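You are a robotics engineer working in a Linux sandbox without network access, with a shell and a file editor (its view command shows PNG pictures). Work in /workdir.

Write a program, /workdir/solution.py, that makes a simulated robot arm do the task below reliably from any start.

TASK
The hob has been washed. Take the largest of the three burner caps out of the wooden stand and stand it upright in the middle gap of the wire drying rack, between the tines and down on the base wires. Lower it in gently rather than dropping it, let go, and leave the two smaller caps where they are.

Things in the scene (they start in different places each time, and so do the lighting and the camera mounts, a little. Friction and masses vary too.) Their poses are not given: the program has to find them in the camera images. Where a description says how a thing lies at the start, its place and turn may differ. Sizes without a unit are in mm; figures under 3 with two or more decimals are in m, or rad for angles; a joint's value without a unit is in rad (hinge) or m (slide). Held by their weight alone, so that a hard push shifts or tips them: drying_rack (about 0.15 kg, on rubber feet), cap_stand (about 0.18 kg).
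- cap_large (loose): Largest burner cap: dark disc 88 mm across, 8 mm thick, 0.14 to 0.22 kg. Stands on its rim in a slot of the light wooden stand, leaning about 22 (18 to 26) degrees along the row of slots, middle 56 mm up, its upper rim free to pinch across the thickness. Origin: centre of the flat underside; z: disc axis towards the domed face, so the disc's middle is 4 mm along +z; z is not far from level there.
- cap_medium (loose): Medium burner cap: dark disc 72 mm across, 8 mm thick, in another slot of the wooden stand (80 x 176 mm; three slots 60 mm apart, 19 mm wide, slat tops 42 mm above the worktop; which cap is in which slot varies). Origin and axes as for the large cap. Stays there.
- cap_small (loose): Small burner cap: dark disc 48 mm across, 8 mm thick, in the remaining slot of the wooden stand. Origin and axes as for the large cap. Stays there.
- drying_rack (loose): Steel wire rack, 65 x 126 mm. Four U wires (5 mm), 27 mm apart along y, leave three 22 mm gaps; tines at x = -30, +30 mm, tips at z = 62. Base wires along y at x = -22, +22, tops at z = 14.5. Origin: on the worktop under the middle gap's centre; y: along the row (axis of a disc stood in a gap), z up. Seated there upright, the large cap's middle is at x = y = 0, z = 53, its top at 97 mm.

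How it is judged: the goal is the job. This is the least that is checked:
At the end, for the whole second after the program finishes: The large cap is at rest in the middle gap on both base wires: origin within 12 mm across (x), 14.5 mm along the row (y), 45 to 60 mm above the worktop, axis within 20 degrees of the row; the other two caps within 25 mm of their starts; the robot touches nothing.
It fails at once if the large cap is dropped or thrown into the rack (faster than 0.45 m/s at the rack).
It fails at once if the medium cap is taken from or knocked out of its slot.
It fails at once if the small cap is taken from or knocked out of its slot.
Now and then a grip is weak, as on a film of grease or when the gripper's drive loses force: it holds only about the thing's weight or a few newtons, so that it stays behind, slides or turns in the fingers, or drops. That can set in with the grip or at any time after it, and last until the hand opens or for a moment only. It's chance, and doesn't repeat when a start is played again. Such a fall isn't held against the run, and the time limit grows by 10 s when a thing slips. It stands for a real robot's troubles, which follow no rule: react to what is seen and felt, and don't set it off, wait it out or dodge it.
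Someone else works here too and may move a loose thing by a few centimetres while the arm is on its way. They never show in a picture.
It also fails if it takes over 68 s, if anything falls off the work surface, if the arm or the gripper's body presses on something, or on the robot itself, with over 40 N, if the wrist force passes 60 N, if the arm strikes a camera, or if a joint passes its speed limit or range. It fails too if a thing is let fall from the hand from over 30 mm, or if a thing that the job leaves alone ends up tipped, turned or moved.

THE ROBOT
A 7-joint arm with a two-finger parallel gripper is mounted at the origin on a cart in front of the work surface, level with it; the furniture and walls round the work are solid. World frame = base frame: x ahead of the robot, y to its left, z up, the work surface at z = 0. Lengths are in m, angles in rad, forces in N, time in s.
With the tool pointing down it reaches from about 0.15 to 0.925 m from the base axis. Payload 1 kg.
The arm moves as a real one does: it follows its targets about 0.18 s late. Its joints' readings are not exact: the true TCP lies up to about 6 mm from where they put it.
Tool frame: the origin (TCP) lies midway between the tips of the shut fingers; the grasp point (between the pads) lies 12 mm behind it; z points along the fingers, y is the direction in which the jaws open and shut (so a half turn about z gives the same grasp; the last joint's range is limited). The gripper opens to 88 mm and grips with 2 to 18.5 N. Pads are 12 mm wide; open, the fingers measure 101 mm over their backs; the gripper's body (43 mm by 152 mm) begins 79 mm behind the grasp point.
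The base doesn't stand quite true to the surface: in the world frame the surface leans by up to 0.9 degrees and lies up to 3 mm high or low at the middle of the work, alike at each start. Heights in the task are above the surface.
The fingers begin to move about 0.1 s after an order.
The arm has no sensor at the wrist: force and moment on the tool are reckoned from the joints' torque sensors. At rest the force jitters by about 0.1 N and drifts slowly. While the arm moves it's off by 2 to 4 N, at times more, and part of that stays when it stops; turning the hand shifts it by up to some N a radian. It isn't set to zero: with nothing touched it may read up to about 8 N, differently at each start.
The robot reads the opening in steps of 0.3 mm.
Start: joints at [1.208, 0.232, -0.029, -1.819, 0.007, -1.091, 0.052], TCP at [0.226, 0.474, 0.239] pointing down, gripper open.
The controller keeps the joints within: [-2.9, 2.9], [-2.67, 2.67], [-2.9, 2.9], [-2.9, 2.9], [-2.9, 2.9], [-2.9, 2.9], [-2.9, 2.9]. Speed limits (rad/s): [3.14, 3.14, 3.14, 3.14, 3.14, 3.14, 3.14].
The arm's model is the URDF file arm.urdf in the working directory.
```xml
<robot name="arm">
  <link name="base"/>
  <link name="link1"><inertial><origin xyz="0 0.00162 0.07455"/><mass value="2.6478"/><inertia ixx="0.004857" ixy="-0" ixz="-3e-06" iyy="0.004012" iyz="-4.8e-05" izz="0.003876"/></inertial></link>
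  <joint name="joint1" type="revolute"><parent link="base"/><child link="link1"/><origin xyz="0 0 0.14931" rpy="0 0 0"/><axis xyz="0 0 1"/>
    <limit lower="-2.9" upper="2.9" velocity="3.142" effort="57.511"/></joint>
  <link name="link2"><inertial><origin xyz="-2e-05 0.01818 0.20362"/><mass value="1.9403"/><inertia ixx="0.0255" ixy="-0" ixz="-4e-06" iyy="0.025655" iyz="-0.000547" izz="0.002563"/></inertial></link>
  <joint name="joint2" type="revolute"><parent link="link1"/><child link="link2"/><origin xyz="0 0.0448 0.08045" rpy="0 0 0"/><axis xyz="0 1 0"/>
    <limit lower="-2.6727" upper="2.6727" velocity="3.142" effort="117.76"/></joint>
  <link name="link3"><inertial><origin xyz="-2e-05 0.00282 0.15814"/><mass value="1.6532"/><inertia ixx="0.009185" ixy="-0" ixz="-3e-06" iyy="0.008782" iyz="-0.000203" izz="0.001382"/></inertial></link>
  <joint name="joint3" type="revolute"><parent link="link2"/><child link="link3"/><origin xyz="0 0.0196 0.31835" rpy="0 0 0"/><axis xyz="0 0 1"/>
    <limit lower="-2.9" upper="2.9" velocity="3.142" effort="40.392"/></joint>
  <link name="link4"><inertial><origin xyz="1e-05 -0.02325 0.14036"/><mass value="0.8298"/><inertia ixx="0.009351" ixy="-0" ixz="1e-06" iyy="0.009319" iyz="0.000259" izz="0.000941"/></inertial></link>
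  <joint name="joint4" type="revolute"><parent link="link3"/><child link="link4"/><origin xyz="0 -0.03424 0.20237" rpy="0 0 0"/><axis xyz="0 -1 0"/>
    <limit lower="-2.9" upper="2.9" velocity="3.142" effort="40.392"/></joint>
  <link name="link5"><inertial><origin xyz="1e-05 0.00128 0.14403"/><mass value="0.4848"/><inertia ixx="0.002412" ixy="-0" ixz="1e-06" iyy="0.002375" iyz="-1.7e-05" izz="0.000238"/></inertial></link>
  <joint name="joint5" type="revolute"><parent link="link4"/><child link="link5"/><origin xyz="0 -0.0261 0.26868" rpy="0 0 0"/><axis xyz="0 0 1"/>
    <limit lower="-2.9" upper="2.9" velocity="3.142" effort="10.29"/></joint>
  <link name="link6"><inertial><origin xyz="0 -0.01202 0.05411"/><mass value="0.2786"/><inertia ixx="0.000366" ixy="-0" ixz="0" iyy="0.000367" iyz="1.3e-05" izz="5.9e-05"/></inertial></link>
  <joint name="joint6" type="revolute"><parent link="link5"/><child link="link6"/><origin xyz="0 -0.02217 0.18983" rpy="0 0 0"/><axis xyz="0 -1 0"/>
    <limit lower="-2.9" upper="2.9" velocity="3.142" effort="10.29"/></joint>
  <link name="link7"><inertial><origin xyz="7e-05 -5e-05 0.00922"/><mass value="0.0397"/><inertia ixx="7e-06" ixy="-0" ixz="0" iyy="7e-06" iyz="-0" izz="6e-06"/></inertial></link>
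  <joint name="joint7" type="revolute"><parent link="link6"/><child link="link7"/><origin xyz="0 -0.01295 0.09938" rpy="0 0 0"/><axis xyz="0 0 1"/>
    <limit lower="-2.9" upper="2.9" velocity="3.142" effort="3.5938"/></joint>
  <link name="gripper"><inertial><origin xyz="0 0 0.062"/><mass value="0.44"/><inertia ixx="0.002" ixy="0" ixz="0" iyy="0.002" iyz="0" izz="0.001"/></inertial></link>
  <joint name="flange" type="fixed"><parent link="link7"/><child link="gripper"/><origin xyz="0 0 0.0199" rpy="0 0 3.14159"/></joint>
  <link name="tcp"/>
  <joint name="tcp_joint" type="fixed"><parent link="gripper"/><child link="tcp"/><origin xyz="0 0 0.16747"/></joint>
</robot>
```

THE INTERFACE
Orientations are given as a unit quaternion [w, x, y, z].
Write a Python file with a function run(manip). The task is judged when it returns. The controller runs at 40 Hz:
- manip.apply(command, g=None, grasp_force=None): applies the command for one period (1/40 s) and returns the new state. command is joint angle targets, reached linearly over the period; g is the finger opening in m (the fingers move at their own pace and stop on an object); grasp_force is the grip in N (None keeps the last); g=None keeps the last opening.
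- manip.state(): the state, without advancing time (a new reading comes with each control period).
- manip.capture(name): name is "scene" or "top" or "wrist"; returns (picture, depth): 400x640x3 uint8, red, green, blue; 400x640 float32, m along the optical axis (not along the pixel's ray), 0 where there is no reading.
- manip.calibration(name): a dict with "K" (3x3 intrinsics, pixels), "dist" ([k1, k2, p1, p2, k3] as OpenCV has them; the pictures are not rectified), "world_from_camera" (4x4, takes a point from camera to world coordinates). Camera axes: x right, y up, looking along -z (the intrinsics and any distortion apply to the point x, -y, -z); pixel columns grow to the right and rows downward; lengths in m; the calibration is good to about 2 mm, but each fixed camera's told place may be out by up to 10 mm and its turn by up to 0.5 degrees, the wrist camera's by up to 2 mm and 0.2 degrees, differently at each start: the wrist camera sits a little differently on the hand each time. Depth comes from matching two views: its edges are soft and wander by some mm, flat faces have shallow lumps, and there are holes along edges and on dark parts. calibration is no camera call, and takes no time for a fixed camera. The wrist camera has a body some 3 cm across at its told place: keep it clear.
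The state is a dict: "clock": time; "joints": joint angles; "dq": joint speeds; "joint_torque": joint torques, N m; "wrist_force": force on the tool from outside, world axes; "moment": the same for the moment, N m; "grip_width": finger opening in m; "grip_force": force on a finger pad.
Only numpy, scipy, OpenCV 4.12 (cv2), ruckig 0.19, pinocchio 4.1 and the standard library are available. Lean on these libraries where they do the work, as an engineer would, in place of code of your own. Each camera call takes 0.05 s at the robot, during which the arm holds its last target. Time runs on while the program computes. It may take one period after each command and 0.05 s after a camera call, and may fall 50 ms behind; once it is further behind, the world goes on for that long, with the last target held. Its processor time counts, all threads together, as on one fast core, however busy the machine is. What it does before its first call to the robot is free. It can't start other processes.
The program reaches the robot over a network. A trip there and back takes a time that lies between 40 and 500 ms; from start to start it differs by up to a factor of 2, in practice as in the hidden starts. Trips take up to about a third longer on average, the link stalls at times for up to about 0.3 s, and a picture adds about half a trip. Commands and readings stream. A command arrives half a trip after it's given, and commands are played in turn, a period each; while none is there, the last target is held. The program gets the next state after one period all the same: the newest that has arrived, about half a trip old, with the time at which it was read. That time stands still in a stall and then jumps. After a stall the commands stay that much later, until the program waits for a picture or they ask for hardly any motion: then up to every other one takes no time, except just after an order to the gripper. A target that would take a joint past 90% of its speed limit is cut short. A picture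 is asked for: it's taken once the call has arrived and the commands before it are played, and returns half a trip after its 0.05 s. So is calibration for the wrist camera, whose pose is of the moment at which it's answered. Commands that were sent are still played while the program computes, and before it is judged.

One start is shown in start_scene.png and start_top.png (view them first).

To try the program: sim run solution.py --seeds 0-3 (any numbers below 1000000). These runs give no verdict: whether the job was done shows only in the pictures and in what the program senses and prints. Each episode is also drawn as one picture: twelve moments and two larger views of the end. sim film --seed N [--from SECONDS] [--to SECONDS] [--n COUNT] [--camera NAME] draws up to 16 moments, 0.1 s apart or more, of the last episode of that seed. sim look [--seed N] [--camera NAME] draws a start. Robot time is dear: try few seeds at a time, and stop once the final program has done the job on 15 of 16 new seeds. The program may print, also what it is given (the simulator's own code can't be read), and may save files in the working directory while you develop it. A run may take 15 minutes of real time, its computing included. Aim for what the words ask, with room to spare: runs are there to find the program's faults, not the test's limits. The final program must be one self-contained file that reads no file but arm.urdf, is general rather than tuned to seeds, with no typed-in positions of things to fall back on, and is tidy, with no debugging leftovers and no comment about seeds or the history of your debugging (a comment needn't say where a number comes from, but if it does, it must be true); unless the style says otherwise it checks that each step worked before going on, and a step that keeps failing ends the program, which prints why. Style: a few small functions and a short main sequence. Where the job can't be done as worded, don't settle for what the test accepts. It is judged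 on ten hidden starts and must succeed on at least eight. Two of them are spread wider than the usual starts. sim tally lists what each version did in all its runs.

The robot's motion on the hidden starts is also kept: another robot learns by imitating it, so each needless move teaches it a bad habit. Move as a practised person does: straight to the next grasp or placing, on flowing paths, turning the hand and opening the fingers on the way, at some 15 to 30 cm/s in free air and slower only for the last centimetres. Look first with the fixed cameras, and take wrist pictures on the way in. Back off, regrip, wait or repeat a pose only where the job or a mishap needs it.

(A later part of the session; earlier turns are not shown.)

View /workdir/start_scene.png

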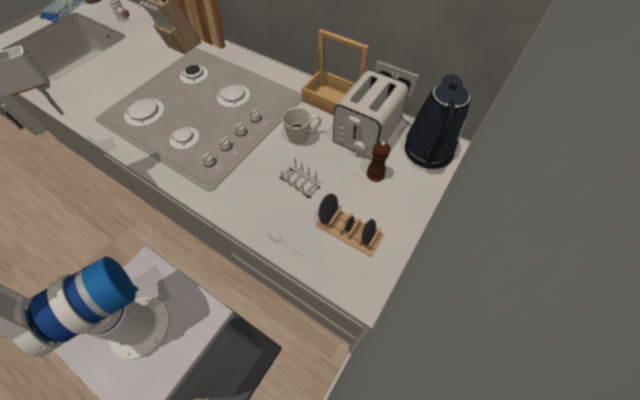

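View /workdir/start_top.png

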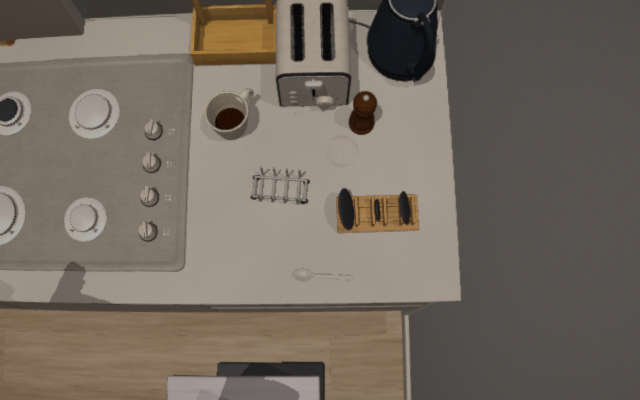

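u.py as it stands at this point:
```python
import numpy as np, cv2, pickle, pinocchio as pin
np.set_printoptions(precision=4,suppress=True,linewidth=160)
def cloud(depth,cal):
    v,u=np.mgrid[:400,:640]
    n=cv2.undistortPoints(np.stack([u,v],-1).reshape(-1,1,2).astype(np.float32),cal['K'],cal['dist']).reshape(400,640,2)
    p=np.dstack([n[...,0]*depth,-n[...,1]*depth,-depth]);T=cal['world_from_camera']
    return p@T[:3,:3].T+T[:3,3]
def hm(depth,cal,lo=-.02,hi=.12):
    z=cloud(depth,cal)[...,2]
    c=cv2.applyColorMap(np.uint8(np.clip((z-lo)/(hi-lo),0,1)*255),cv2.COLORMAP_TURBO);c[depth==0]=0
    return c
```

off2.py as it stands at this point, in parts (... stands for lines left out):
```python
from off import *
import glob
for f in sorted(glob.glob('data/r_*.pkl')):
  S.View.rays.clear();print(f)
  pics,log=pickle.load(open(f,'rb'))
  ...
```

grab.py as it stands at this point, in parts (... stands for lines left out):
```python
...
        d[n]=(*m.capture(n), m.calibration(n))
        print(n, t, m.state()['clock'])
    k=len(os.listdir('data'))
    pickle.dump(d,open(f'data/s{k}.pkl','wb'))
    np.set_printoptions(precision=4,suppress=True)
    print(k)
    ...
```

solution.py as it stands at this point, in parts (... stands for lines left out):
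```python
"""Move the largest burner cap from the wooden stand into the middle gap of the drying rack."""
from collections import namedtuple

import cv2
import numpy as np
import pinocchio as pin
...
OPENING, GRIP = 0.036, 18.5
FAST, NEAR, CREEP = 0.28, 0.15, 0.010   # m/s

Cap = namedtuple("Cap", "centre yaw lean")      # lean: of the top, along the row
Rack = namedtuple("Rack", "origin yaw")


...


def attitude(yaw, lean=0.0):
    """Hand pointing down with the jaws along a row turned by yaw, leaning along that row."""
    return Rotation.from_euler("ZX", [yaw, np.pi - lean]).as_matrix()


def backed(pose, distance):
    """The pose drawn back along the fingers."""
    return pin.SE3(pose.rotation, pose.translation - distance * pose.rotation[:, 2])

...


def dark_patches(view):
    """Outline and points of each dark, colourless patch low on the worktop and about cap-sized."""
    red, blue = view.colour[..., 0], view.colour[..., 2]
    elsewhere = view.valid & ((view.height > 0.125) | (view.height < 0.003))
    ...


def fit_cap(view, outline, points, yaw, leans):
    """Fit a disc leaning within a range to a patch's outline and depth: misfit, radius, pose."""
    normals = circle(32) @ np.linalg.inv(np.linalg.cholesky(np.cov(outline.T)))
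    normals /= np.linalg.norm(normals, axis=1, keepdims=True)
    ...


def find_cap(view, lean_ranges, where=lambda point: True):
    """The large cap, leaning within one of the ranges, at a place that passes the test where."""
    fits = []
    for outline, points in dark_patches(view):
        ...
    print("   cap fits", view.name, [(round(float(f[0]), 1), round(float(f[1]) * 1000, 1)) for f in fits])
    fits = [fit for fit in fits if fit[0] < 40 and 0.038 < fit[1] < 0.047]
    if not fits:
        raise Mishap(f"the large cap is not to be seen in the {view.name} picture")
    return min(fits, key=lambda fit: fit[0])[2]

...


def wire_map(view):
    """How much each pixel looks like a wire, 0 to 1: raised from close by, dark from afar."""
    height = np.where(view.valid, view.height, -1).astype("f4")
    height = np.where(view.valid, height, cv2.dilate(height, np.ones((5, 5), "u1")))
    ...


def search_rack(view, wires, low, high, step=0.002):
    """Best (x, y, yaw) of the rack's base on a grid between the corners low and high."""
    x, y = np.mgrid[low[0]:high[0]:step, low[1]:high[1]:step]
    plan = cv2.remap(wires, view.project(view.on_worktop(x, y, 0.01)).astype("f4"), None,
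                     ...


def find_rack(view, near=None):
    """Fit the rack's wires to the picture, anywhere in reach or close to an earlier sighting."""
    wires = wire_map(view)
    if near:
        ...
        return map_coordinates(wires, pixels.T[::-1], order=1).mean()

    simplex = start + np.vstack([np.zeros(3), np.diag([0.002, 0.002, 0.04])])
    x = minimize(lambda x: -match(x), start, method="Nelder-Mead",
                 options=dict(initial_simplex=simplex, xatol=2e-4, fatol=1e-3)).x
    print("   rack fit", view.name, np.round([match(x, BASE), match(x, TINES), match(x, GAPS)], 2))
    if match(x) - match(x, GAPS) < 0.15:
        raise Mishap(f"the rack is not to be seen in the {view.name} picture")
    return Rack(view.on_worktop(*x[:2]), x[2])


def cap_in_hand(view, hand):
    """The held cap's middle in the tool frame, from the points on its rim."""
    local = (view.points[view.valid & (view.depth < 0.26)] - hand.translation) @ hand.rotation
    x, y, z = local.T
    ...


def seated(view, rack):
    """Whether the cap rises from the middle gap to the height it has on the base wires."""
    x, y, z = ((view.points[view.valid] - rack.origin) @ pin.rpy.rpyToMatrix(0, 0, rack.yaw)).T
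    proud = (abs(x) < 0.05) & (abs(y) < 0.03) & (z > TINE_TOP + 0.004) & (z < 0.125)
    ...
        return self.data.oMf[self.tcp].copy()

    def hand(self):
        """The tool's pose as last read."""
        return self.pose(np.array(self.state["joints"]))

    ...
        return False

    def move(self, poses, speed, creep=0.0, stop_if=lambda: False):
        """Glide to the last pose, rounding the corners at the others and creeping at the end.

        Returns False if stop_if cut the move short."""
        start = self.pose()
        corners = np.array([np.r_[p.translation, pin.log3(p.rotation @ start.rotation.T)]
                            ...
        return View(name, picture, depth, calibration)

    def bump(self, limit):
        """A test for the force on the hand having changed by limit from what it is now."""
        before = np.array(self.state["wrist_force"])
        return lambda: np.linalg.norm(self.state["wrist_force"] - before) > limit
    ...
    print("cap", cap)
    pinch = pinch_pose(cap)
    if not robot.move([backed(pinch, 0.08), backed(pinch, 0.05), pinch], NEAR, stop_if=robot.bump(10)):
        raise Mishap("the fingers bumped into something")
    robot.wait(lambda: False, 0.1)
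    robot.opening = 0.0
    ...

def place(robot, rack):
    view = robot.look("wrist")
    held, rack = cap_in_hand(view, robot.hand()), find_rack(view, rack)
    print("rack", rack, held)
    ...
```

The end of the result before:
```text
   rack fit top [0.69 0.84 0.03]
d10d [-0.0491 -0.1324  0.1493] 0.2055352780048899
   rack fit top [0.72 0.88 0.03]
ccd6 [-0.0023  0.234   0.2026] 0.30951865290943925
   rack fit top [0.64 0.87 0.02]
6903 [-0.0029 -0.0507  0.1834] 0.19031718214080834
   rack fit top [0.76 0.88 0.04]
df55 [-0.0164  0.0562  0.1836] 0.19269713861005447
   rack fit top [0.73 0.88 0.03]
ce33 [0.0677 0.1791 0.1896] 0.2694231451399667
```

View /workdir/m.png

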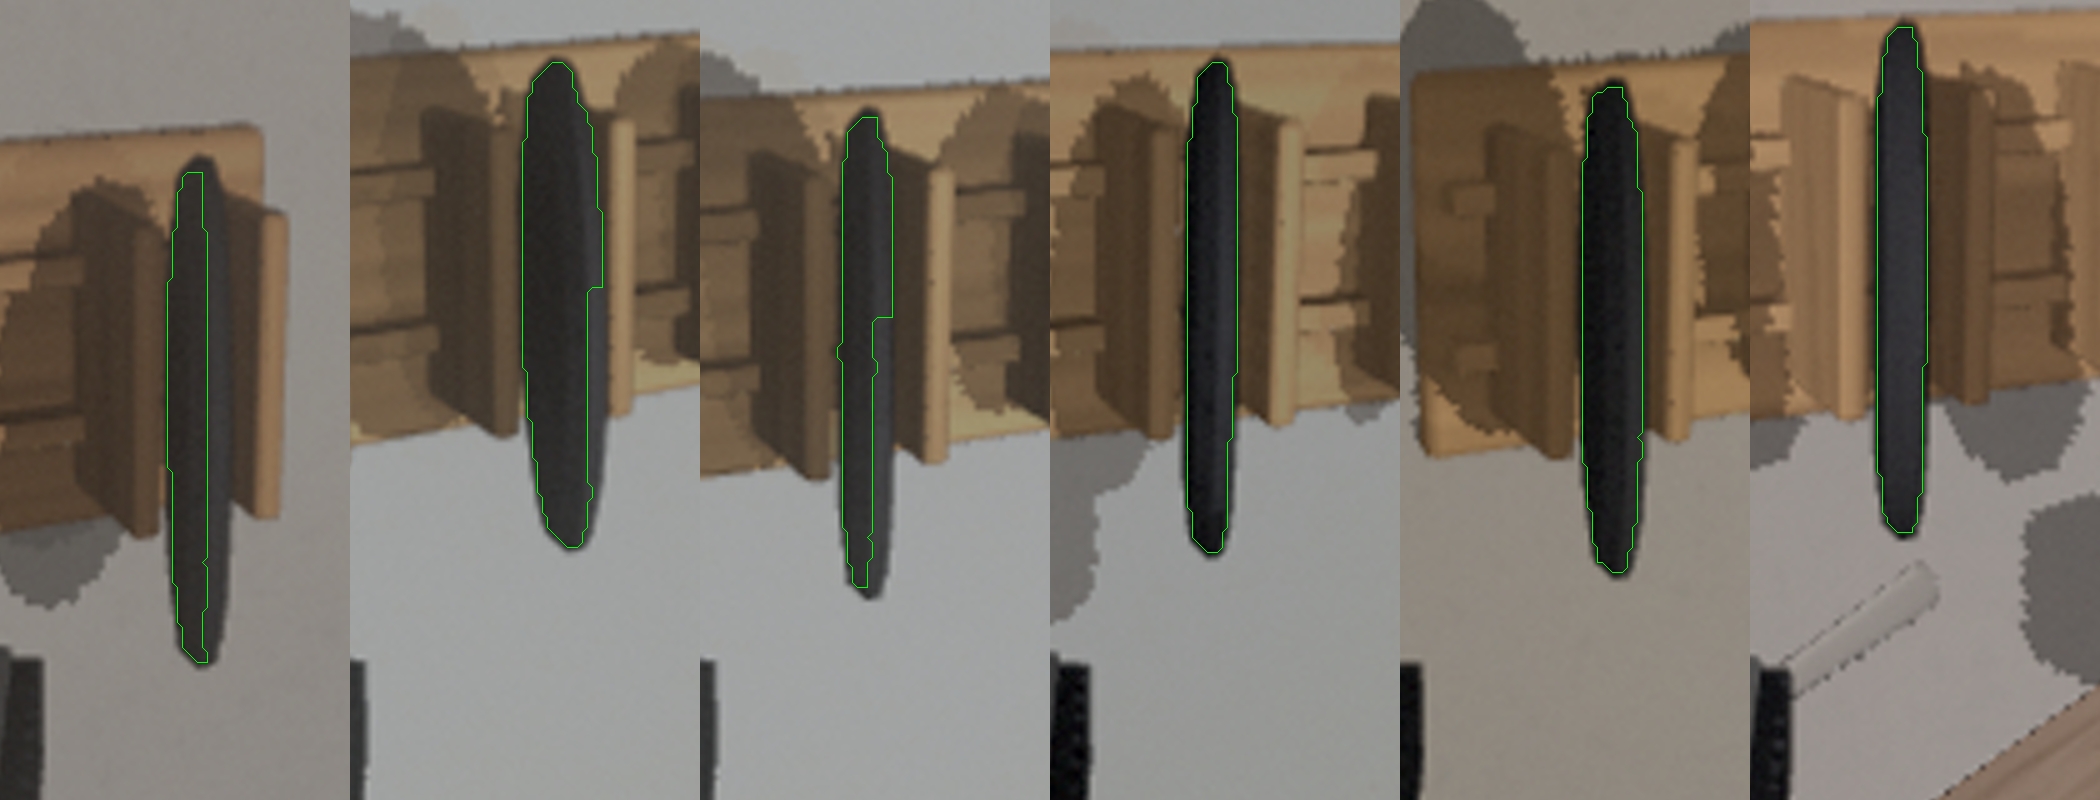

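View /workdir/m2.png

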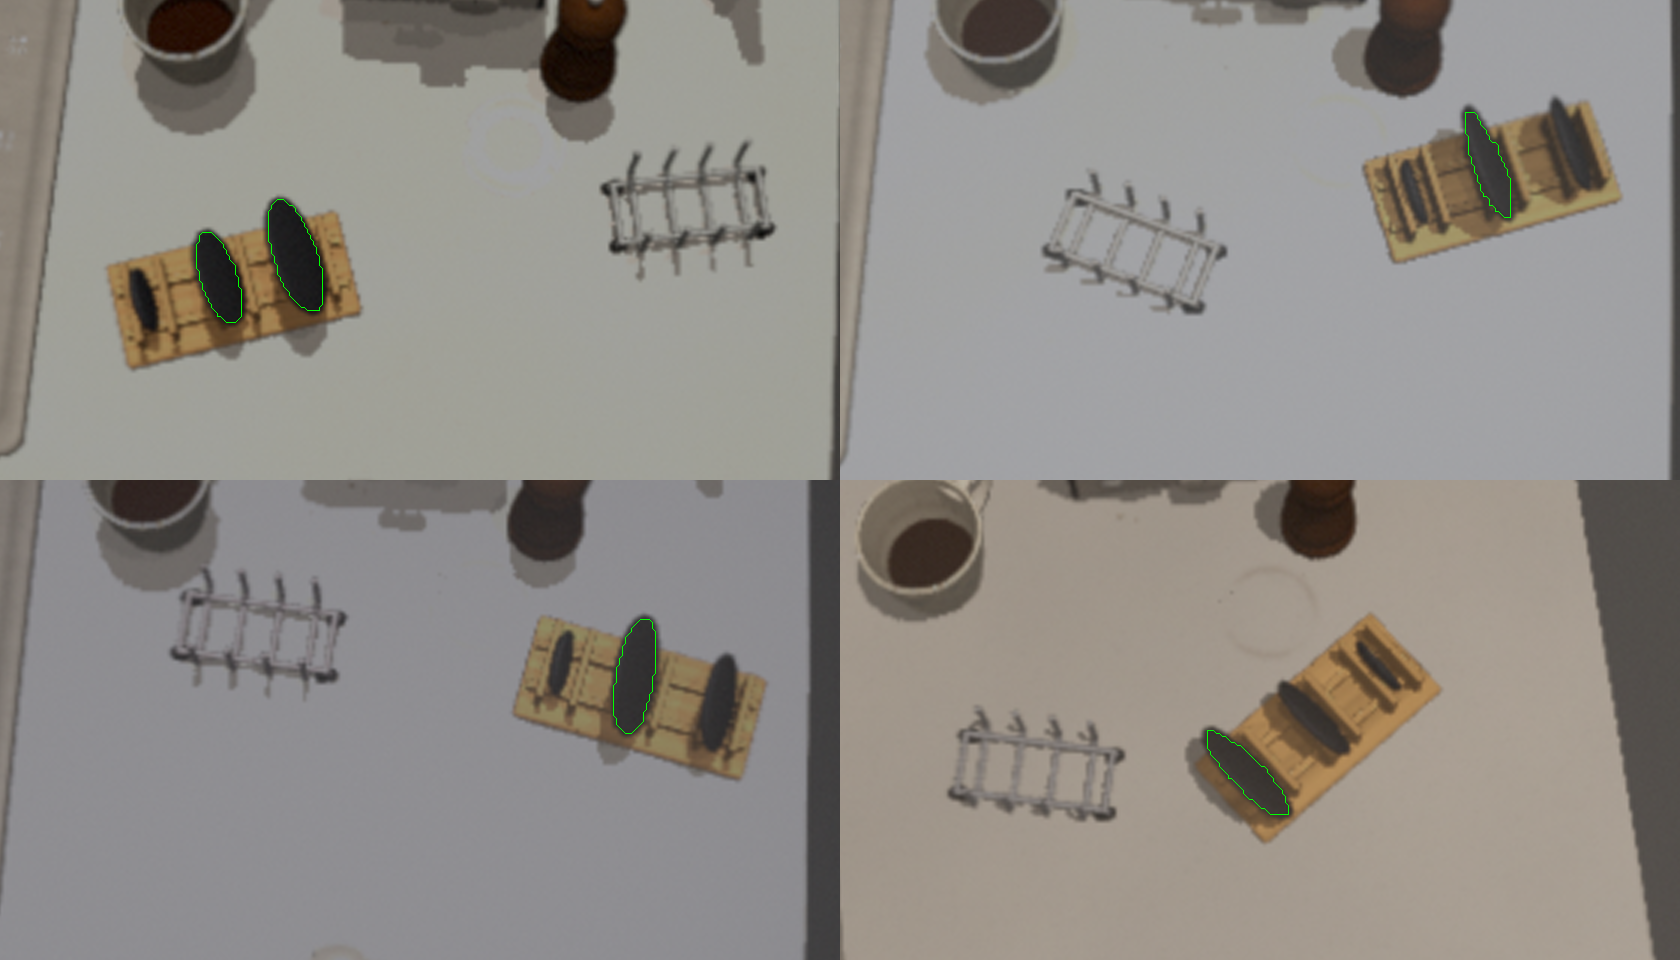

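```bash
cd /workdir; cat > solution.py <<'E'
"""Move the largest burner cap from the wooden stand into the middle gap of the drying rack.

A fixed camera gives rough poses; wrist pictures on the way in give the exact ones.
"""
from collections import namedtuple

import cv2
import numpy as np
import pinocchio as pin
import ruckig
from scipy.interpolate import BSpline
from scipy.ndimage import map_coordinates
from scipy.optimize import least_squares, minimize
from scipy.spatial.transform import Rotation

cv2.setNumThreads(1)

DT = 1 / 40
UP = np.array([0.0, 0.0, 1.0])
RADIUS, THICKNESS = 0.044, 0.008        # the large cap
SLAT_TOP, TINE_TOP, SEAT_HEIGHT = 0.042, 0.062, 0.053
IN_STAND = np.radians([[18, 26], [-26, -18]])       # ranges of lean to look for
ANY_LEAN = np.radians([[-15, 15], [0, 45], [-45, 0], [40, 120], [-120, -40]])
PINCH = 0.010                           # the fingertips stop this far short of the cap's middle
LOOK = 0.120                            # and take its picture from this much further back
HOVER = 0.152                           # fingertip height for the picture of the rack
OPENING, GRIP = 0.040, 18.5
FAST, NEAR, CREEP = 0.28, 0.13, 0.010   # m/s
TRIES = 3

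Cap = namedtuple("Cap", "centre yaw lean")
Rack = namedtuple("Rack", "origin yaw")


class Mishap(Exception):
    """A step did not work and may be tried again."""


class GiveUp(Exception):
    """The job cannot be finished."""


def attitude(yaw, lean=0.0):
    """Hand pointing down with the jaws along a row turned by yaw, leaning along that row."""
    return Rotation.from_euler("ZX", [yaw, np.pi - lean]).as_matrix()


def turned(yaw):
    return pin.rpy.rpyToMatrix(0, 0, yaw)


def backed(pose, distance):
    """The pose drawn back along the fingers."""
    return pin.SE3(pose.rotation, pose.translation - distance * pose.rotation[:, 2])


def raised(pose, height):
    return pin.SE3(pose.rotation, pose.translation + height * UP)


def square(size):
    return np.ones((size, size), "u1")


# ---------------------------------------------------------------- pictures

class View:
    """One picture: world points, their heights above the worktop, and colours relative to it."""

    rays = {}

    def __init__(self, name, picture, depth, calibration):
        self.name, self.depth, self.valid = name, depth, depth > 0
        self.K, self.dist = np.array(calibration["K"]), np.array(calibration["dist"])
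        self.camera = np.array(calibration["world_from_camera"]) @ np.diag([1.0, -1, -1, 1])
        if name not in self.rays:
            pixels = np.indices(depth.shape, "f4")[::-1].reshape(2, -1).T
            flat = cv2.undistortPoints(pixels[:, None], self.K, self.dist)
            self.rays[name] = np.dstack([flat.reshape(*depth.shape, 2), np.ones_like(depth)])
        self.points = cv2.transform(self.rays[name] * depth[..., None], self.camera[:3])
        self.plane = self.fit_worktop()
        self.height = self.above(self.points)
        bare = (self.valid & (abs(self.height) < 0.004))[::4, ::4]
        white = np.percentile(picture[::4, ::4][bare], 75, axis=0)
        black = np.percentile(picture[::2, ::2], 0.5)
        self.colour = (picture - np.float32(black)) / np.float32(white - black)
        self.wood = self.colour[..., 2] < 0.7 * self.colour[..., 0] - 0.05

    def fit_worktop(self):
        points = self.points[::5, ::5][self.valid[::5, ::5]].astype(float)
        points = points[(points[:, 0] > 0.2) & (abs(points[:, 2]) < 0.04)]
        terms = np.c_[points[:, :2], np.ones(len(points))]
        plane = np.array([0, 0, np.median(points[:, 2])])
        for band in (0.012, 0.006, 0.004, 0.003):
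            near = abs(terms @ plane - points[:, 2]) < band
            plane = np.linalg.lstsq(terms[near], points[near, 2], rcond=None)[0]
        return plane.tolist()

    def level(self, x, y):
        return self.plane[0] * x + self.plane[1] * y + self.plane[2]

    def above(self, points):
        return points[..., 2] - self.level(points[..., 0], points[..., 1])

    def on_worktop(self, x, y):
        return np.stack([x, y, self.level(x, y)], -1)

    def project(self, points):
        local = (points - self.camera[:3, 3]) @ self.camera[:3, :3]
        flat = local[..., :2] / np.maximum(local[..., 2:], 0.01)
        r2 = np.minimum((flat ** 2).sum(-1, keepdims=True), 1.5)
        return flat * (1 + r2 * (self.dist[0] + r2 * self.dist[1])) * self.K[0, 0] + self.K[:2, 2]

    def points_in(self, origin, axes):
        """The x, y and z of all points in another frame."""
        return ((self.points[self.valid] - origin) @ axes).T


# ---------------------------------------------------------------- the cap

def circle(count):
    angle = np.linspace(0, 2 * np.pi, count, endpoint=False)
    return np.c_[np.cos(angle), np.sin(angle)]


# A cap of unit radius, thinner at its rim; y is the disc's axis.
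CAP_SHAPE = np.array([[r * c, side * half, r * s] for r, half in ((1, 0.06), (0.75, 0.09))
                      for side in (-1, 1) for c, s in circle(40)])


def dark_patches(view):
    """Outline and points of each dark, colourless patch low on the worktop and about cap-sized."""
    red, blue = view.colour[..., 0].copy(), view.colour[..., 2]
    haze = np.clip(cv2.erode(cv2.blur(red, (3, 3)), square(25)), 0, 0.3)
    elsewhere = view.valid & ((view.height > 0.125) | (view.height < 0.003))
    dark = (red < 0.3 + 0.7 * haze) & (red - blue < 0.10) & ~elsewhere
    dark = cv2.morphologyEx(dark.astype("u1"), cv2.MORPH_OPEN, square(3))
    for outline in cv2.findContours(dark, cv2.RETR_EXTERNAL, cv2.CHAIN_APPROX_NONE)[0]:
        if cv2.contourArea(outline) < 60:
            continue
        inside = cv2.drawContours(np.zeros_like(dark), [outline], 0, 1, -1)
        inside = cv2.erode(inside, None).astype(bool) & view.valid
        if inside.sum() < 10:
            continue
        radius = cv2.minEnclosingCircle(outline)[1] * np.median(view.depth[inside]) / view.K[0, 0]
        if 0.75 * RADIUS < radius < 1.4 * RADIUS:
            points = view.points[inside].astype(float)
            yield outline[:, 0].astype(float), points[::len(points) // 150 + 1]


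def fit_cap(view, outline, points, leans):
    """Fit a disc leaning within a range to a patch's outline and depth: misfit, radius, pose."""
    normals = circle(32) @ np.linalg.inv(np.linalg.cholesky(np.cov(outline.T)))
    normals /= np.linalg.norm(normals, axis=1, keepdims=True)
    seen = (outline @ normals.T).max(0) + 0.3
    middle = points.mean(0)
    sight = middle - view.camera[:3, 3]
    depth_noise = 0.001 + 0.004 * np.linalg.norm(sight)

    def residuals(x):
        axes, radius = attitude(x[3], x[4]), x[5]
        surface = x[:3] + radius * CAP_SHAPE @ axes.T
        reach = view.project(surface) @ normals.T
        excess = reach.max(0) - seen
        visible = np.interp(view.above(surface[reach.argmax(0)]), [0.02, SLAT_TOP], [0.1, 1])
        excess = np.where(excess > 0, visible * excess, excess)
        local = (points - x[:3]) @ axes
        outside = np.maximum(np.hypot(local[:, 0], local[:, 2]) - radius,
                             abs(local[:, 1]) - THICKNESS / 2)
        return np.r_[excess / 0.7, outside / depth_noise * np.sqrt(24 / len(points)),
                     6 * (x[4] - np.mean(leans)) / np.ptp(leans)]

    along = np.linalg.svd(points[:, :2] - middle[:2], full_matrices=False)[2][0]
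    start = np.r_[middle + 0.02 * sight / np.linalg.norm(sight), np.arctan(along[1] / along[0]),
                  np.mean(leans), RADIUS]
    bounds = np.array([[-np.inf, np.inf]] * 4 + [leans, [0.02, 0.07]]).T
    fit = least_squares(residuals, start, bounds=bounds, loss="soft_l1",
                        x_scale=[1, 1, 1, 20, 20, 1], max_nfev=25, ftol=1e-3)
    return fit.cost, fit.x[5], Cap(fit.x[:3], *fit.x[3:5])


def find_cap(view, lean_ranges, where=lambda point: True):
    """The large cap, leaning within one of the ranges, at a place that passes the test where."""
    fits = [min((fit_cap(view, outline, points, leans) for leans in lean_ranges),
                key=lambda fit: fit[0])
            for outline, points in dark_patches(view) if where(points.mean(0))]
    fits = [fit for fit in fits if fit[0] < 40 and 0.038 < fit[1] < 0.047]
    if not fits:
        raise Mishap(f"the large cap is not to be seen in the {view.name} picture")
    return min(fits, key=lambda fit: fit[0])[2]


def find_cap_in_stand(view):
    wood = view.points[view.wood & view.valid & (abs(view.height - 0.02) < 0.03)]
    return find_cap(view, IN_STAND, lambda point: 0.035 < view.above(point) < 0.1
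                    and (np.linalg.norm(wood[:, :2] - point[:2], axis=1) < 0.05).sum() > 100)


def cap_in_hand(view, hand):
    """The held cap's middle in the tool frame, from the points on its rim."""
    x, y, z = view.points_in(hand.translation, hand.rotation)
    rim = (abs(y) < 0.005) & (abs(x) > 0.012) & (abs(x) < 0.08) & (abs(z) < 0.06)
    if rim.sum() < 100:
        raise Mishap("the cap is not to be seen in the hand")
    arc = np.c_[x[rim], z[rim]][::rim.sum() // 300 + 1]
    seen_radius = RADIUS - 0.0015       # soft edges draw the rim's points inwards
    fit = least_squares(lambda centre: np.linalg.norm(arc - centre, axis=1) - seen_radius,
                        [0, 0.03], loss="cauchy", f_scale=0.001)
    return np.array([fit.x[0], np.median(y[rim]), fit.x[1]])


# ---------------------------------------------------------------- the rack

def wire(a, b):
    return np.linspace(a, b, int(np.linalg.norm(np.subtract(a, b)) / 0.003) + 1)


U_ROWS = (-0.0405, -0.0135, 0.0135, 0.0405)
BASE = np.vstack([wire((x, -0.056, 0.012), (x, 0.056, 0.012)) for x in (-0.022, 0.022)]
                 + [wire((-0.02, y, 0.012), (0.02, y, 0.012)) for y in (-0.056, 0.056)]
                 + [wire((-0.02, y, 0.007), (0.02, y, 0.007)) for y in U_ROWS])
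WIRES = np.vstack([BASE] + [wire((x, y, 0.02), (x, y, 0.059))
                            for x in (-0.03, 0.03) for y in U_ROWS])
GAPS = np.vstack([wire((-0.012, y, 0.01), (0.012, y, 0.01)) for y in (-0.027, 0, 0.027)]
                 + [wire((-0.02, y, 0.01), (0.02, y, 0.01)) for y in (-0.069, 0.069)])


def wire_map(view):
    """How much each pixel looks like a wire, 0 to 1: raised from close by, dark from afar."""
    height = np.where(view.valid, view.height, -1).astype("f4")
    height = np.where(view.valid, height, cv2.dilate(height, square(5)))
    if view.name == "wrist":
        ridge = cv2.morphologyEx(np.maximum(height, 0), cv2.MORPH_TOPHAT, square(17)) / 0.007
    else:
        ridge = cv2.morphologyEx(view.colour[..., 2].copy(), cv2.MORPH_BLACKHAT, square(7)) / 0.25
    other = view.wood | (height > TINE_TOP + 0.008) | (height < -0.02)
    return cv2.GaussianBlur(np.where(other, 0, np.tanh(ridge)).astype("f4"), None, 0.8)


def search_rack(view, wires, low, high, step):
    """Best (x, y, yaw) of the rack's base on a grid between the corners low and high."""
    x, y = np.mgrid[low[0]:high[0]:step, low[1]:high[1]:step]
    pixels = view.project(view.on_worktop(x, y) + 0.01 * UP).astype("f4")
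    plan = cv2.remap(wires, pixels, None, cv2.INTER_LINEAR)
    half, found = int(0.08 / step), []
    for yaw in np.radians(np.arange(-90, 90, 5)):
        kernel = np.zeros((2 * half + 1, 2 * half + 1), "f4")
        for part, weight in ((BASE, 1), (GAPS, -0.8)):
            cells = np.rint((turned(yaw) @ part.T)[:2] / step).astype(int)
            np.add.at(kernel, tuple(cells + half), weight / len(part))
        score = cv2.filter2D(plan, -1, kernel, borderType=cv2.BORDER_CONSTANT)
        best = score.argmax()
        found.append((score.flat[best], x.flat[best], y.flat[best], yaw))
    return np.array(max(found)[1:])


def find_rack(view, near=None):
    """Fit the rack's wires to the picture, anywhere in reach or close to an earlier sighting."""
    wires = wire_map(view)
    if near:
        start = search_rack(view, wires, near.origin - 0.15, near.origin + 0.15, 0.002)
    else:
        start = search_rack(view, wires, (0.2, -0.6), (0.9, 0.6), 0.003)

    def match(x, part):
        pixels = view.project(view.on_worktop(*x[:2]) + part @ turned(x[2]).T)
        return map_coordinates(wires, pixels.T[::-1], order=1).mean()

    simplex = start + np.vstack([np.zeros(3), np.diag([0.002, 0.002, 0.04])])
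    x = minimize(lambda x: -match(x, WIRES), start, method="Nelder-Mead",
                 options=dict(initial_simplex=simplex, xatol=2e-4, fatol=1e-3)).x
    if match(x, WIRES) - match(x, GAPS) < 0.35:
        raise Mishap(f"the rack is not to be seen in the {view.name} picture")
    return Rack(view.on_worktop(*x[:2]), x[2])


def lean_for_room(view, rack):
    """The lean, as little as will do, that keeps the gripper's body off a wall by the rack."""
    x, y, z = view.points_in(rack.origin, turned(rack.yaw))
    beside = y[(abs(x) < 0.025) & (abs(y) > 0.055) & (abs(y) < 0.15) & (z > 0.14) & (z < 0.22)]
    if len(beside) < 20:
        return 0.0
    overlap = 0.076 + 0.008 - np.percentile(abs(beside), 5)     # half the body, and a margin
    return -np.sign(np.median(beside)) * np.clip(overlap / 0.11, 0, 0.17)


def seated(view, rack):
    """Whether the cap rises from the middle gap to the height it has on the base wires."""
    try:
        rack = find_rack(view, rack)
    except Mishap:
        return False
    x, y, z = view.points_in(rack.origin, turned(rack.yaw))
    proud = (abs(x) < 0.05) & (abs(y) < 0.03) & (z > TINE_TOP + 0.004) & (z < 0.125)
    at_tines = proud & (z < TINE_TOP + 0.02)
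    return (proud.sum() > 100 and at_tines.sum() > 20 and abs(np.median(y[at_tines])) < 0.0135
            and abs(np.percentile(z[proud], 95) - SEAT_HEIGHT - RADIUS) < 0.006)


# ---------------------------------------------------------------- the robot

class Robot:
    def __init__(self, manip):
        self.model = pin.buildModelFromUrdf("arm.urdf")
        self.data, self.tcp = self.model.createData(), self.model.getFrameId("tcp")
        self.manip, self.state = manip, manip.state()
        self.q, self.opening = np.array(self.state["joints"]), OPENING
        self.wrist = manip.calibration("wrist")
        self.wrist_mount = self.pose().inverse().homogeneous @ self.wrist["world_from_camera"]

    def pose(self, q=None):
        """The tool's pose as last commanded, or at the joint angles q."""
        pin.framesForwardKinematics(self.model, self.data, self.q if q is None else q)
        return self.data.oMf[self.tcp].copy()

    def hand(self):
        """The tool's pose as last read."""
        return self.pose(np.array(self.state["joints"]))

    def step(self, pose=None):
        """One period towards a pose, easing the elbow upright as it goes."""
        for _ in range(0 if pose is None else 3):
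            error = pin.log6(self.pose().actInv(pose)).vector
            J = pin.computeFrameJacobian(self.model, self.data, self.q, self.tcp)
            elbow = -np.eye(7)[2] * self.q[2] * min(0.1, 5 * np.linalg.norm(error))
            damped = J @ J.T + 1e-5 * np.eye(6)
            self.q = self.q + elbow + J.T @ np.linalg.solve(damped, error - J @ elbow)
        self.state = self.manip.apply(self.q, self.opening, GRIP)

    def wait(self, seconds, until=lambda: False):
        for _ in range(round(seconds / DT)):
            if until():
                return True
            self.step()
        return until()

    def move(self, poses, speed, creep=0.0, stop_if=lambda: False):
        """Glide to the last pose, rounding the corners at the others and creeping at the end.

        Returns False if stop_if cut the move short."""
        start = self.pose()
        corners = np.array([np.r_[p.translation, pin.log3(p.rotation @ start.rotation.T)]
                            for p in [start, *poses]])
        order = min(2, len(poses))
        knots = np.r_[[0] * order, np.linspace(0, 1, len(corners) - order + 1), [1] * order]
        curve, u = BSpline(knots, corners, order), np.linspace(0, 1, 400)
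        pieces = np.diff(curve(u), axis=0) * [1, 1, 1, 0.15, 0.15, 0.15]
        arc = np.r_[0, np.cumsum(np.linalg.norm(pieces, axis=1))]

        timer, now, out = ruckig.Ruckig(1, DT), ruckig.InputParameter(1), ruckig.OutputParameter(1)
        now.max_acceleration, now.max_jerk = [0.7], [5.0]
        legs = [(arc[-1] - creep, speed, CREEP)] if creep else []
        for end, top_speed, end_speed in legs + [(arc[-1], CREEP if creep else speed, 0)]:
            now.target_position, now.target_velocity = [end], [end_speed]
            now.max_velocity = [top_speed]
            result, stopped = ruckig.Result.Working, False
            while result == ruckig.Result.Working:
                result = timer.update(now, out)
                out.pass_to_input(now)
                x = curve(np.interp(out.new_position[0], arc, u))
                self.step(pin.SE3(pin.exp3(x[3:]) @ start.rotation, x[:3]))
                if not stopped and stop_if():
                    stopped, result = True, ruckig.Result.Working
                    now.control_interface = ruckig.ControlInterface.Velocity
                    now.target_velocity, now.max_acceleration, now.max_jerk = [0], [2.0], [30.0]
            if stopped:
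                return False
        return True

    def look(self, name):
        if name == "wrist":
            self.wait(0.225)            # the arm trails its targets
        picture, depth = self.manip.capture(name)
        self.state = self.manip.state()
        if name != "wrist":
            return View(name, picture, depth, self.manip.calibration(name))
        camera = self.hand().homogeneous @ self.wrist_mount
        return View(name, picture, depth, dict(self.wrist, world_from_camera=camera))

    def force_change(self, limit):
        """A test for the force on the hand having changed by limit from what it is now."""
        before = np.array(self.state["wrist_force"])
        return lambda: np.linalg.norm(self.state["wrist_force"] - before) > limit

    def holding(self):
        return 0.004 < self.state["grip_width"] < 0.013


# ---------------------------------------------------------------- the job

def sight(robot, find, view):
    """What find makes of the view or, failing that, of fresh pictures from the fixed cameras."""
    for name in ("scene", "top", None):
        try:
            return find(view)
        except Mishap as mishap:
            if name is None:
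                raise GiveUp(f"{mishap}, nor in the others") from mishap
            view = robot.look(name)


def pinch_pose(cap):
    return backed(pin.SE3(attitude(cap.yaw, cap.lean), cap.centre), PINCH)


def pick(robot, rough):
    """Come in along the cap's own plane, look from close by, and pinch it."""
    if abs(rough.lean) > np.radians(45):
        raise GiveUp("the cap has fallen flat and has no free rim to pinch")
    above = backed(pinch_pose(rough), LOOK)
    distance = np.linalg.norm(above.translation - robot.pose().translation)
    robot.move([backed(above, min(0.07, distance / 3)), above], FAST)
    cap = find_cap(robot.look("wrist"), [rough.lean + np.array([-0.03, 0.03])],
                   lambda point: np.linalg.norm(point - rough.centre) < 0.08)
    pinch = pinch_pose(cap)
    if not robot.move([backed(pinch, 0.08), backed(pinch, 0.05), pinch], NEAR,
                      stop_if=robot.force_change(10)):
        raise Mishap("the fingers bumped into something")
    robot.wait(0.1)
    robot.opening = 0.0
    if not robot.wait(1.5, lambda: robot.holding() and robot.state["grip_force"] > 0.7 * GRIP):
        raise Mishap("no firm grip on the cap")


def carry(robot, hover):
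    """Draw the cap out of its slot and swing it upright, clear of the other caps."""
    start = robot.pose()
    if not robot.move([backed(start, 0.03), backed(start, 0.135), raised(hover, 0.045), hover],
                      FAST, stop_if=lambda: not robot.holding()):
        raise Mishap("the cap slipped out of the fingers")


def lower(robot, rack):
    """Measure the rack and the held cap in one picture and set the cap on the base wires."""
    view = robot.look("wrist")
    held, rack = cap_in_hand(view, robot.hand()), find_rack(view, rack)
    lean = lean_for_room(view, rack)
    axes = attitude(rack.yaw, lean)
    middle = [0, 0.012 * lean, SEAT_HEIGHT - 0.001]     # a leaning cap stays midway between tines
    seat = pin.SE3(axes, rack.origin + turned(rack.yaw) @ middle - axes @ held)
    drop = robot.pose().translation[2] - seat.translation[2]
    bump = robot.force_change(8)
    if not robot.move([raised(seat, 0.9 * drop), raised(seat, 0.6 * drop), seat], NEAR, creep=0.006,
                      stop_if=lambda: bump() or not robot.holding()):
        if not robot.holding() or robot.hand().translation[2] > seat.translation[2] + 0.005:
            raise Mishap("the cap did not go down into the gap")
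        return
    touch = robot.force_change(2.5)
    if not robot.wait(0.6, touch):
        robot.move([raised(seat, -0.004)], CREEP / 2, stop_if=touch)


def place(robot, rack):
    """Lower the cap; if it catches and is still held, lift it and look again."""
    hover = robot.pose()
    for _ in range(TRIES):
        try:
            return lower(robot, rack)
        except Mishap as mishap:
            if not robot.holding():
                raise
            print(mishap)
            rise = hover.translation[2] - robot.pose().translation[2]
            robot.move([raised(robot.pose(), rise), hover], NEAR)
    raise GiveUp("the cap cannot be lowered into the rack")


def let_go(robot):
    """Open the hand, withdraw, and return a picture of what lies below."""
    robot.opening = OPENING
    if not robot.wait(2.0, lambda: robot.state["grip_width"] > OPENING / 2):
        raise GiveUp("the hand does not open")
    rise = HOVER + 0.03 - robot.pose().translation[2]
    if rise > 0.02:
        robot.move([backed(robot.pose(), rise)], FAST)
    return robot.look("wrist")


def rack_the_cap(robot):
    view = robot.look("top")
    cap, rack = sight(robot, find_cap_in_stand, view), sight(robot, find_rack, view)
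    hover = pin.SE3(attitude(rack.yaw, lean_for_room(view, rack)), np.r_[rack.origin[:2], HOVER])
    for _ in range(TRIES + 1):
        try:
            pick(robot, cap)
            carry(robot, hover)
            place(robot, rack)
        except Mishap as mishap:
            print(mishap)
        view = let_go(robot)
        if seated(view, rack):
            return
        print("the cap is not in the middle gap")
        cap = sight(robot, lambda view: find_cap(view, ANY_LEAN), view)
    raise GiveUp("the cap keeps missing the middle gap")


def run(manip):
    try:
        rack_the_cap(Robot(manip))
        print("done: the large cap stands in the middle gap")
    except GiveUp as reason:
        print("stopped:", reason)
E
sed -i 's/^HOVER = 0.152 /HOVER = 0.158 /' solution.py
cat > spy.txt <<'E'

def _spy(name, show):
    f = globals()[name]
    def g(*a, **k):
        r = f(*a, **k); show(a, r); return r
    globals()[name] = g
_spy('fit_cap', lambda a, r: r[0] < 25 and print('    fit', a[0].name, round(r[0], 1), round(r[1]*1000, 1), r[2].centre, round(r[2].yaw, 3), round(r[2].lean, 3)))
_spy('find_rack', lambda a, r: print('    rack', a[0].name, r.origin, round(r.yaw, 3)))
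_spy('cap_in_hand', lambda a, r: print('    held', r))
_spy('lean_for_room', lambda a, r: r and print('    lean', round(r, 3)))
E
cat > off2.py <<'E'
from u import *
import glob
exec(open('solution.py').read()+open('spy.txt').read())
np.set_printoptions(legacy='1.25')
def tr(f,*a):
    try: return f(*a)
    except Mishap as e: print('  !!',e)
for f in sorted(glob.glob('data/r_*.pkl')):
  View.rays.clear();print(f)
  pics,log=pickle.load(open(f,'rb'))
  v=View(*pics[0][:4]);c=tr(find_cap_in_stand,v);r=find_rack(v);lean_for_room(v,r)
  v=View(*pics[1][:4]);tr(find_cap,v,[c.lean+np.array([-.03,.03])],lambda p:np.linalg.norm(p-c.centre)<.08)
  print('    seated?',seated(v,r))
  v=View(*pics[-2][:4]);lean_for_room(v,find_rack(v,r))
  v=View(*pics[-1][:4]);print('    seated',seated(v,r))
for k in range(6):
    View.rays.clear();print('scene',k)
    d=pickle.load(open(f'data/s{k}.pkl','rb'));v=View('scene',*d['scene']);tr(find_cap_in_stand,v);tr(find_rack,v)
E
OMP_NUM_THREADS=1 python3 off2.py
```

```text
data/r_0b20.pkl
    fit top 2.4 41.7 [ 0.5723 -0.3288  0.0614] -0.212 0.376
    fit top 22.2 42.4 [ 0.5739 -0.326   0.0523] -0.061 -0.314
    rack top [ 0.5967 -0.0539  0.0058] -0.088
    fit wrist 6.1 41.8 [ 0.5788 -0.3281  0.0644] -0.231 0.366
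    seated? False
    rack wrist [ 0.6077 -0.0526  0.0095] -0.089
    rack wrist [ 0.6073 -0.053   0.0101] -0.089
    seated True
data/r_1fc0.pkl
    fit top 2.5 42.3 [ 0.5058 -0.1152  0.0503] -0.279 0.373
    fit top 2.4 34.0 [ 0.537  -0.0025  0.0463] -0.258 0.38
    rack top [ 0.4065 -0.332  -0.0023] -0.2
    fit wrist 5.5 41.8 [ 0.5089 -0.1145  0.0638] -0.289 0.358
    rack wrist [ 0.4112 -0.3345  0.0046] -0.19
    seated? False
    rack wrist [ 0.4086 -0.3386  0.0069] -0.188
    rack wrist [ 0.4086 -0.338   0.0074] -0.192
    seated True
data/r_44b9.pkl
    fit top 3.1 41.2 [ 0.4316 -0.2452  0.0544] -0.471 0.379
    fit top 1.9 33.9 [ 0.4571 -0.195   0.0437] -0.451 0.38
    fit top 17.9 34.0 [ 0.4561 -0.1936  0.052 ] -0.297 -0.44
    rack top [ 0.5493 -0.0494  0.0031] -0.323
    fit wrist 7.1 42.0 [ 0.4471 -0.2454  0.0634] -0.471 0.373
    rack wrist [ 0.5702 -0.0493  0.0078] -0.334
    seated? False
    rack wrist [ 0.5714 -0.0488  0.0087] -0.325
    rack wrist [ 0.5707 -0.0498  0.0094] -0.333
    seated True
data/r_5782.pkl
    fit top 7.4 40.2 [ 0.6048 -0.3142  0.0624] 0.306 0.422
    rack top [ 0.5383 -0.0672  0.011 ] -0.321
    fit wrist 12.7 42.4 [ 0.6128 -0.3192  0.0639] 0.324 0.392
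    rack wrist [ 0.5495 -0.0707  0.0083] -0.302
    seated? False
    rack wrist [ 0.5503 -0.0717  0.0101] -0.319
    rack wrist [ 0.5502 -0.0722  0.0113] -0.319
    seated True
data/r_5917.pkl
    fit top 2.1 33.6 [ 0.5586 -0.1789  0.048 ] 0.325 0.379
    fit top 17.0 36.8 [ 0.5568 -0.1738  0.0364] 0.408 -0.314
    fit top 2.3 41.7 [ 0.5793 -0.2334  0.0463] 0.324 0.375
    rack top [ 0.5652 -0.0103  0.0029] -0.342
    fit wrist 5.8 41.9 [ 0.5769 -0.2316  0.0644] 0.326 0.363
    rack wrist [ 0.5679 -0.0093  0.0087] -0.354
    seated? False
    rack wrist [ 0.5673 -0.0085  0.0088] -0.33
    rack wrist [ 0.5667 -0.0093  0.0104] -0.326
    seated True
data/r_6565.pkl
    fit top 1.2 34.1 [ 0.5449 -0.0391  0.0476] 0.269 0.38
    fit top 16.9 34.0 [ 0.5423 -0.0392  0.0564] 0.482 -0.364
    fit top 1.3 41.9 [ 0.5611 -0.0939  0.0496] 0.276 0.389
    fit top 22.4 41.2 [ 0.557  -0.0933  0.0628] 0.461 -0.314
    rack top [ 0.615  -0.3212  0.0026] 0.252
    fit wrist 7.0 41.9 [ 0.5656 -0.1044  0.0651] 0.249 0.365
    rack wrist [ 0.6263 -0.3336  0.0066] 0.249
    seated? False
    rack wrist [ 0.6243 -0.3389  0.0076] 0.251
    rack wrist [ 0.6236 -0.3384  0.0082] 0.252
    seated True
data/r_6903.pkl
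    fit top 2.8 41.3 [ 0.4811 -0.2702  0.0599] -0.269 0.369
    fit top 22.0 41.0 [ 0.4808 -0.2686  0.062 ] -0.125 -0.314
    rack top [ 0.5139 -0.0195  0.0076] 0.2
    fit wrist 8.9 42.2 [ 0.4877 -0.2662  0.0622] -0.285 0.371
    rack wrist [ 0.5234 -0.0135  0.006 ] 0.205
    seated? False
    rack wrist [0.5327 0.0002 0.0083] 0.187
    rack wrist [ 0.5315 -0.0005  0.0097] 0.202
    seated True
data/r_95f3.pkl
    fit top 2.2 33.9 [0.447  0.0129 0.0388] 0.29 0.379
    fit top 21.7 34.7 [0.4453 0.0134 0.0438] 0.482 -0.44
    fit top 2.5 42.1 [ 0.4639 -0.0421  0.0474] 0.316 0.379
    rack top [ 0.5881 -0.2371 -0.0025] 0.301
    fit wrist 6.3 42.0 [ 0.4739 -0.051   0.0645] 0.307 0.361
    rack wrist [ 0.6049 -0.2486  0.0068] 0.302
    seated? False
    rack wrist [ 0.6046 -0.2529  0.0077] 0.315
    rack wrist [ 0.603  -0.2526  0.0089] 0.309
    seated True
data/r_a51b.pkl
    fit top 4.4 40.9 [ 0.5021 -0.1799  0.0555] 0.612 0.387
    rack top [ 0.5275 -0.0266  0.0074] -0.256
    fit wrist 6.3 41.6 [ 0.5072 -0.1825  0.0637] 0.6 0.37
    rack wrist [ 0.5362 -0.0295  0.0082] -0.244
    seated? False
    rack wrist [ 0.5379 -0.0291  0.0081] -0.252
    rack wrist [ 0.5372 -0.03    0.0093] -0.239
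    seated True
data/r_c516.pkl
    fit top 2.3 33.9 [ 0.556  -0.1803  0.0405] -0.524 0.378
    fit top 3.3 41.9 [ 0.6173 -0.0729  0.0488] -0.517 0.367
    rack top [ 0.5337 -0.3502 -0.0051] -0.167
    fit wrist 8.2 41.7 [ 0.6241 -0.0724  0.0635] -0.526 0.359
    rack wrist [ 0.5443 -0.355   0.0034] -0.154
    seated? False
    rack wrist [ 0.5446 -0.3571  0.0051] -0.128
    rack wrist [ 0.5443 -0.3565  0.0057] -0.145
    seated True
data/r_ccd6.pkl
    fit top 1.8 42.0 [ 0.5606 -0.1481  0.0572] -0.434 0.381
    fit top 3.0 34.3 [ 0.6097 -0.043   0.0528] -0.414 0.38
    rack top [ 0.5597 -0.2904  0.0081] 0.054
    fit wrist 8.9 42.0 [ 0.5666 -0.1398  0.0644] -0.451 0.377
    rack wrist [ 0.5565 -0.2636  0.0065] 0.059
    seated? False
    rack wrist [ 0.5558 -0.2659  0.0063] 0.058
    rack wrist [ 0.5545 -0.266   0.0092] 0.058
    seated True
data/r_ce33.pkl
    fit top 2.5 34.5 [ 0.5385 -0.1625  0.0571] -0.347 0.371
    fit top 16.9 34.8 [ 0.5368 -0.1614  0.0663] -0.151 -0.454
    fit top 2.4 42.6 [ 0.5617 -0.1034  0.06  ] -0.332 0.368
    fit top 22.3 65.5 [0.6872 0.032  0.0148] -1.356 -0.454
    rack top [ 0.4663 -0.3557  0.0083] -0.175
    fit wrist 6.5 41.6 [ 0.559  -0.1082  0.0654] -0.356 0.36
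    rack wrist [ 0.467  -0.3671  0.0059] -0.17
    seated? False
    rack wrist [ 0.4503 -0.3964  0.0063] -0.175
    lean 0.114
    rack wrist [ 0.4479 -0.3966  0.0085] -0.167
    seated True
data/r_d10d.pkl
    fit top 2.2 41.2 [ 0.5263 -0.1818  0.0567] 0.061 0.371
    rack top [ 0.5712 -0.0082  0.013 ] -0.289
    fit wrist 7.8 42.2 [ 0.5219 -0.1839  0.063 ] 0.048 0.359
    rack wrist [ 0.5736 -0.0086  0.007 ] -0.278
    seated? False
    rack wrist [ 0.5893 -0.0173  0.0072] -0.288
    rack wrist [ 0.5879 -0.0183  0.0086] -0.287
    seated True
data/r_deb1.pkl
    fit top 2.1 41.9 [ 0.4642 -0.0553  0.0535] -0.195 0.372
    fit top 2.7 33.7 [ 0.4727 -0.0006  0.0543] -0.176 0.375
    rack top [ 0.5265 -0.2417  0.004 ] -0.239
    fit wrist 8.6 41.9 [ 0.47   -0.0602  0.065 ] -0.194 0.355
    rack wrist [ 0.5371 -0.2497  0.0066] -0.228
    seated? False
    rack wrist [ 0.5367 -0.2531  0.0082] -0.228
    rack wrist [ 0.5361 -0.253   0.0087] -0.229
    seated True
data/r_df55.pkl
    fit top 2.6 33.9 [ 0.5171 -0.0084  0.0495] 0.306 0.364
    fit top 11.2 34.0 [ 0.5148 -0.0083  0.0575] 0.495 -0.374
    fit top 3.1 41.8 [ 0.5367 -0.0621  0.0509] 0.311 0.38
    rack top [ 0.6008 -0.344  -0.0003] 0.188
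    fit wrist 8.3 42.1 [ 0.5295 -0.0644  0.0652] 0.31 0.359
    rack wrist [ 0.6026 -0.3496  0.0061] 0.199
    seated? False
    rack wrist [ 0.5825 -0.3646  0.0068] 0.2
    rack wrist [ 0.5812 -0.3643  0.0075] 0.2
    seated True
data/r_f84e.pkl
    fit top 2.0 41.0 [ 0.5078 -0.2979  0.0495] -0.236 0.375
    fit top 24.4 40.7 [ 0.508  -0.2952  0.0478] -0.104 -0.314
    fit top 1.6 34.0 [ 0.5223 -0.2434  0.036 ] -0.229 0.377
    fit top 13.8 33.6 [ 0.5205 -0.2416  0.0455] -0.081 -0.319
    rack top [ 0.5398  0.0039 -0.0004] -0.3
    fit wrist 7.7 42.0 [ 0.5226 -0.3015  0.0618] -0.234 0.365
    seated? False
    rack wrist [0.5571 0.0035 0.0079] -0.287
    rack wrist [0.557  0.0032 0.0086] -0.292
    seated True
scene 0
    fit scene 7.1 34.5 [ 0.6125 -0.0321  0.0502] -0.302 0.38
    rack scene [ 0.5589 -0.2833  0.0006] 0.063
scene 1
    fit scene 3.2 40.4 [ 0.5129 -0.1739  0.0526] 0.069 0.369
    rack scene [ 0.5586 -0.0039  0.0008] -0.305
scene 2
    fit scene 2.4 40.9 [ 0.4741 -0.0531  0.0546] 0.34 0.375
    rack scene [ 0.5977 -0.2517 -0.0004] 0.309
scene 3
    fit scene 1.6 40.4 [ 0.5659 -0.235   0.064 ] 0.348 0.371
    rack scene [ 0.552  -0.0165  0.0142] -0.362
scene 4
    fit scene 3.3 40.9 [ 0.5116 -0.2987  0.0579] -0.207 0.38
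    rack scene [0.5398 0.0024 0.0056] -0.294
scene 5
  !! the large cap is not to be seen in the scene picture
    rack scene [ 0.5376 -0.3514  0.0007] -0.149
```

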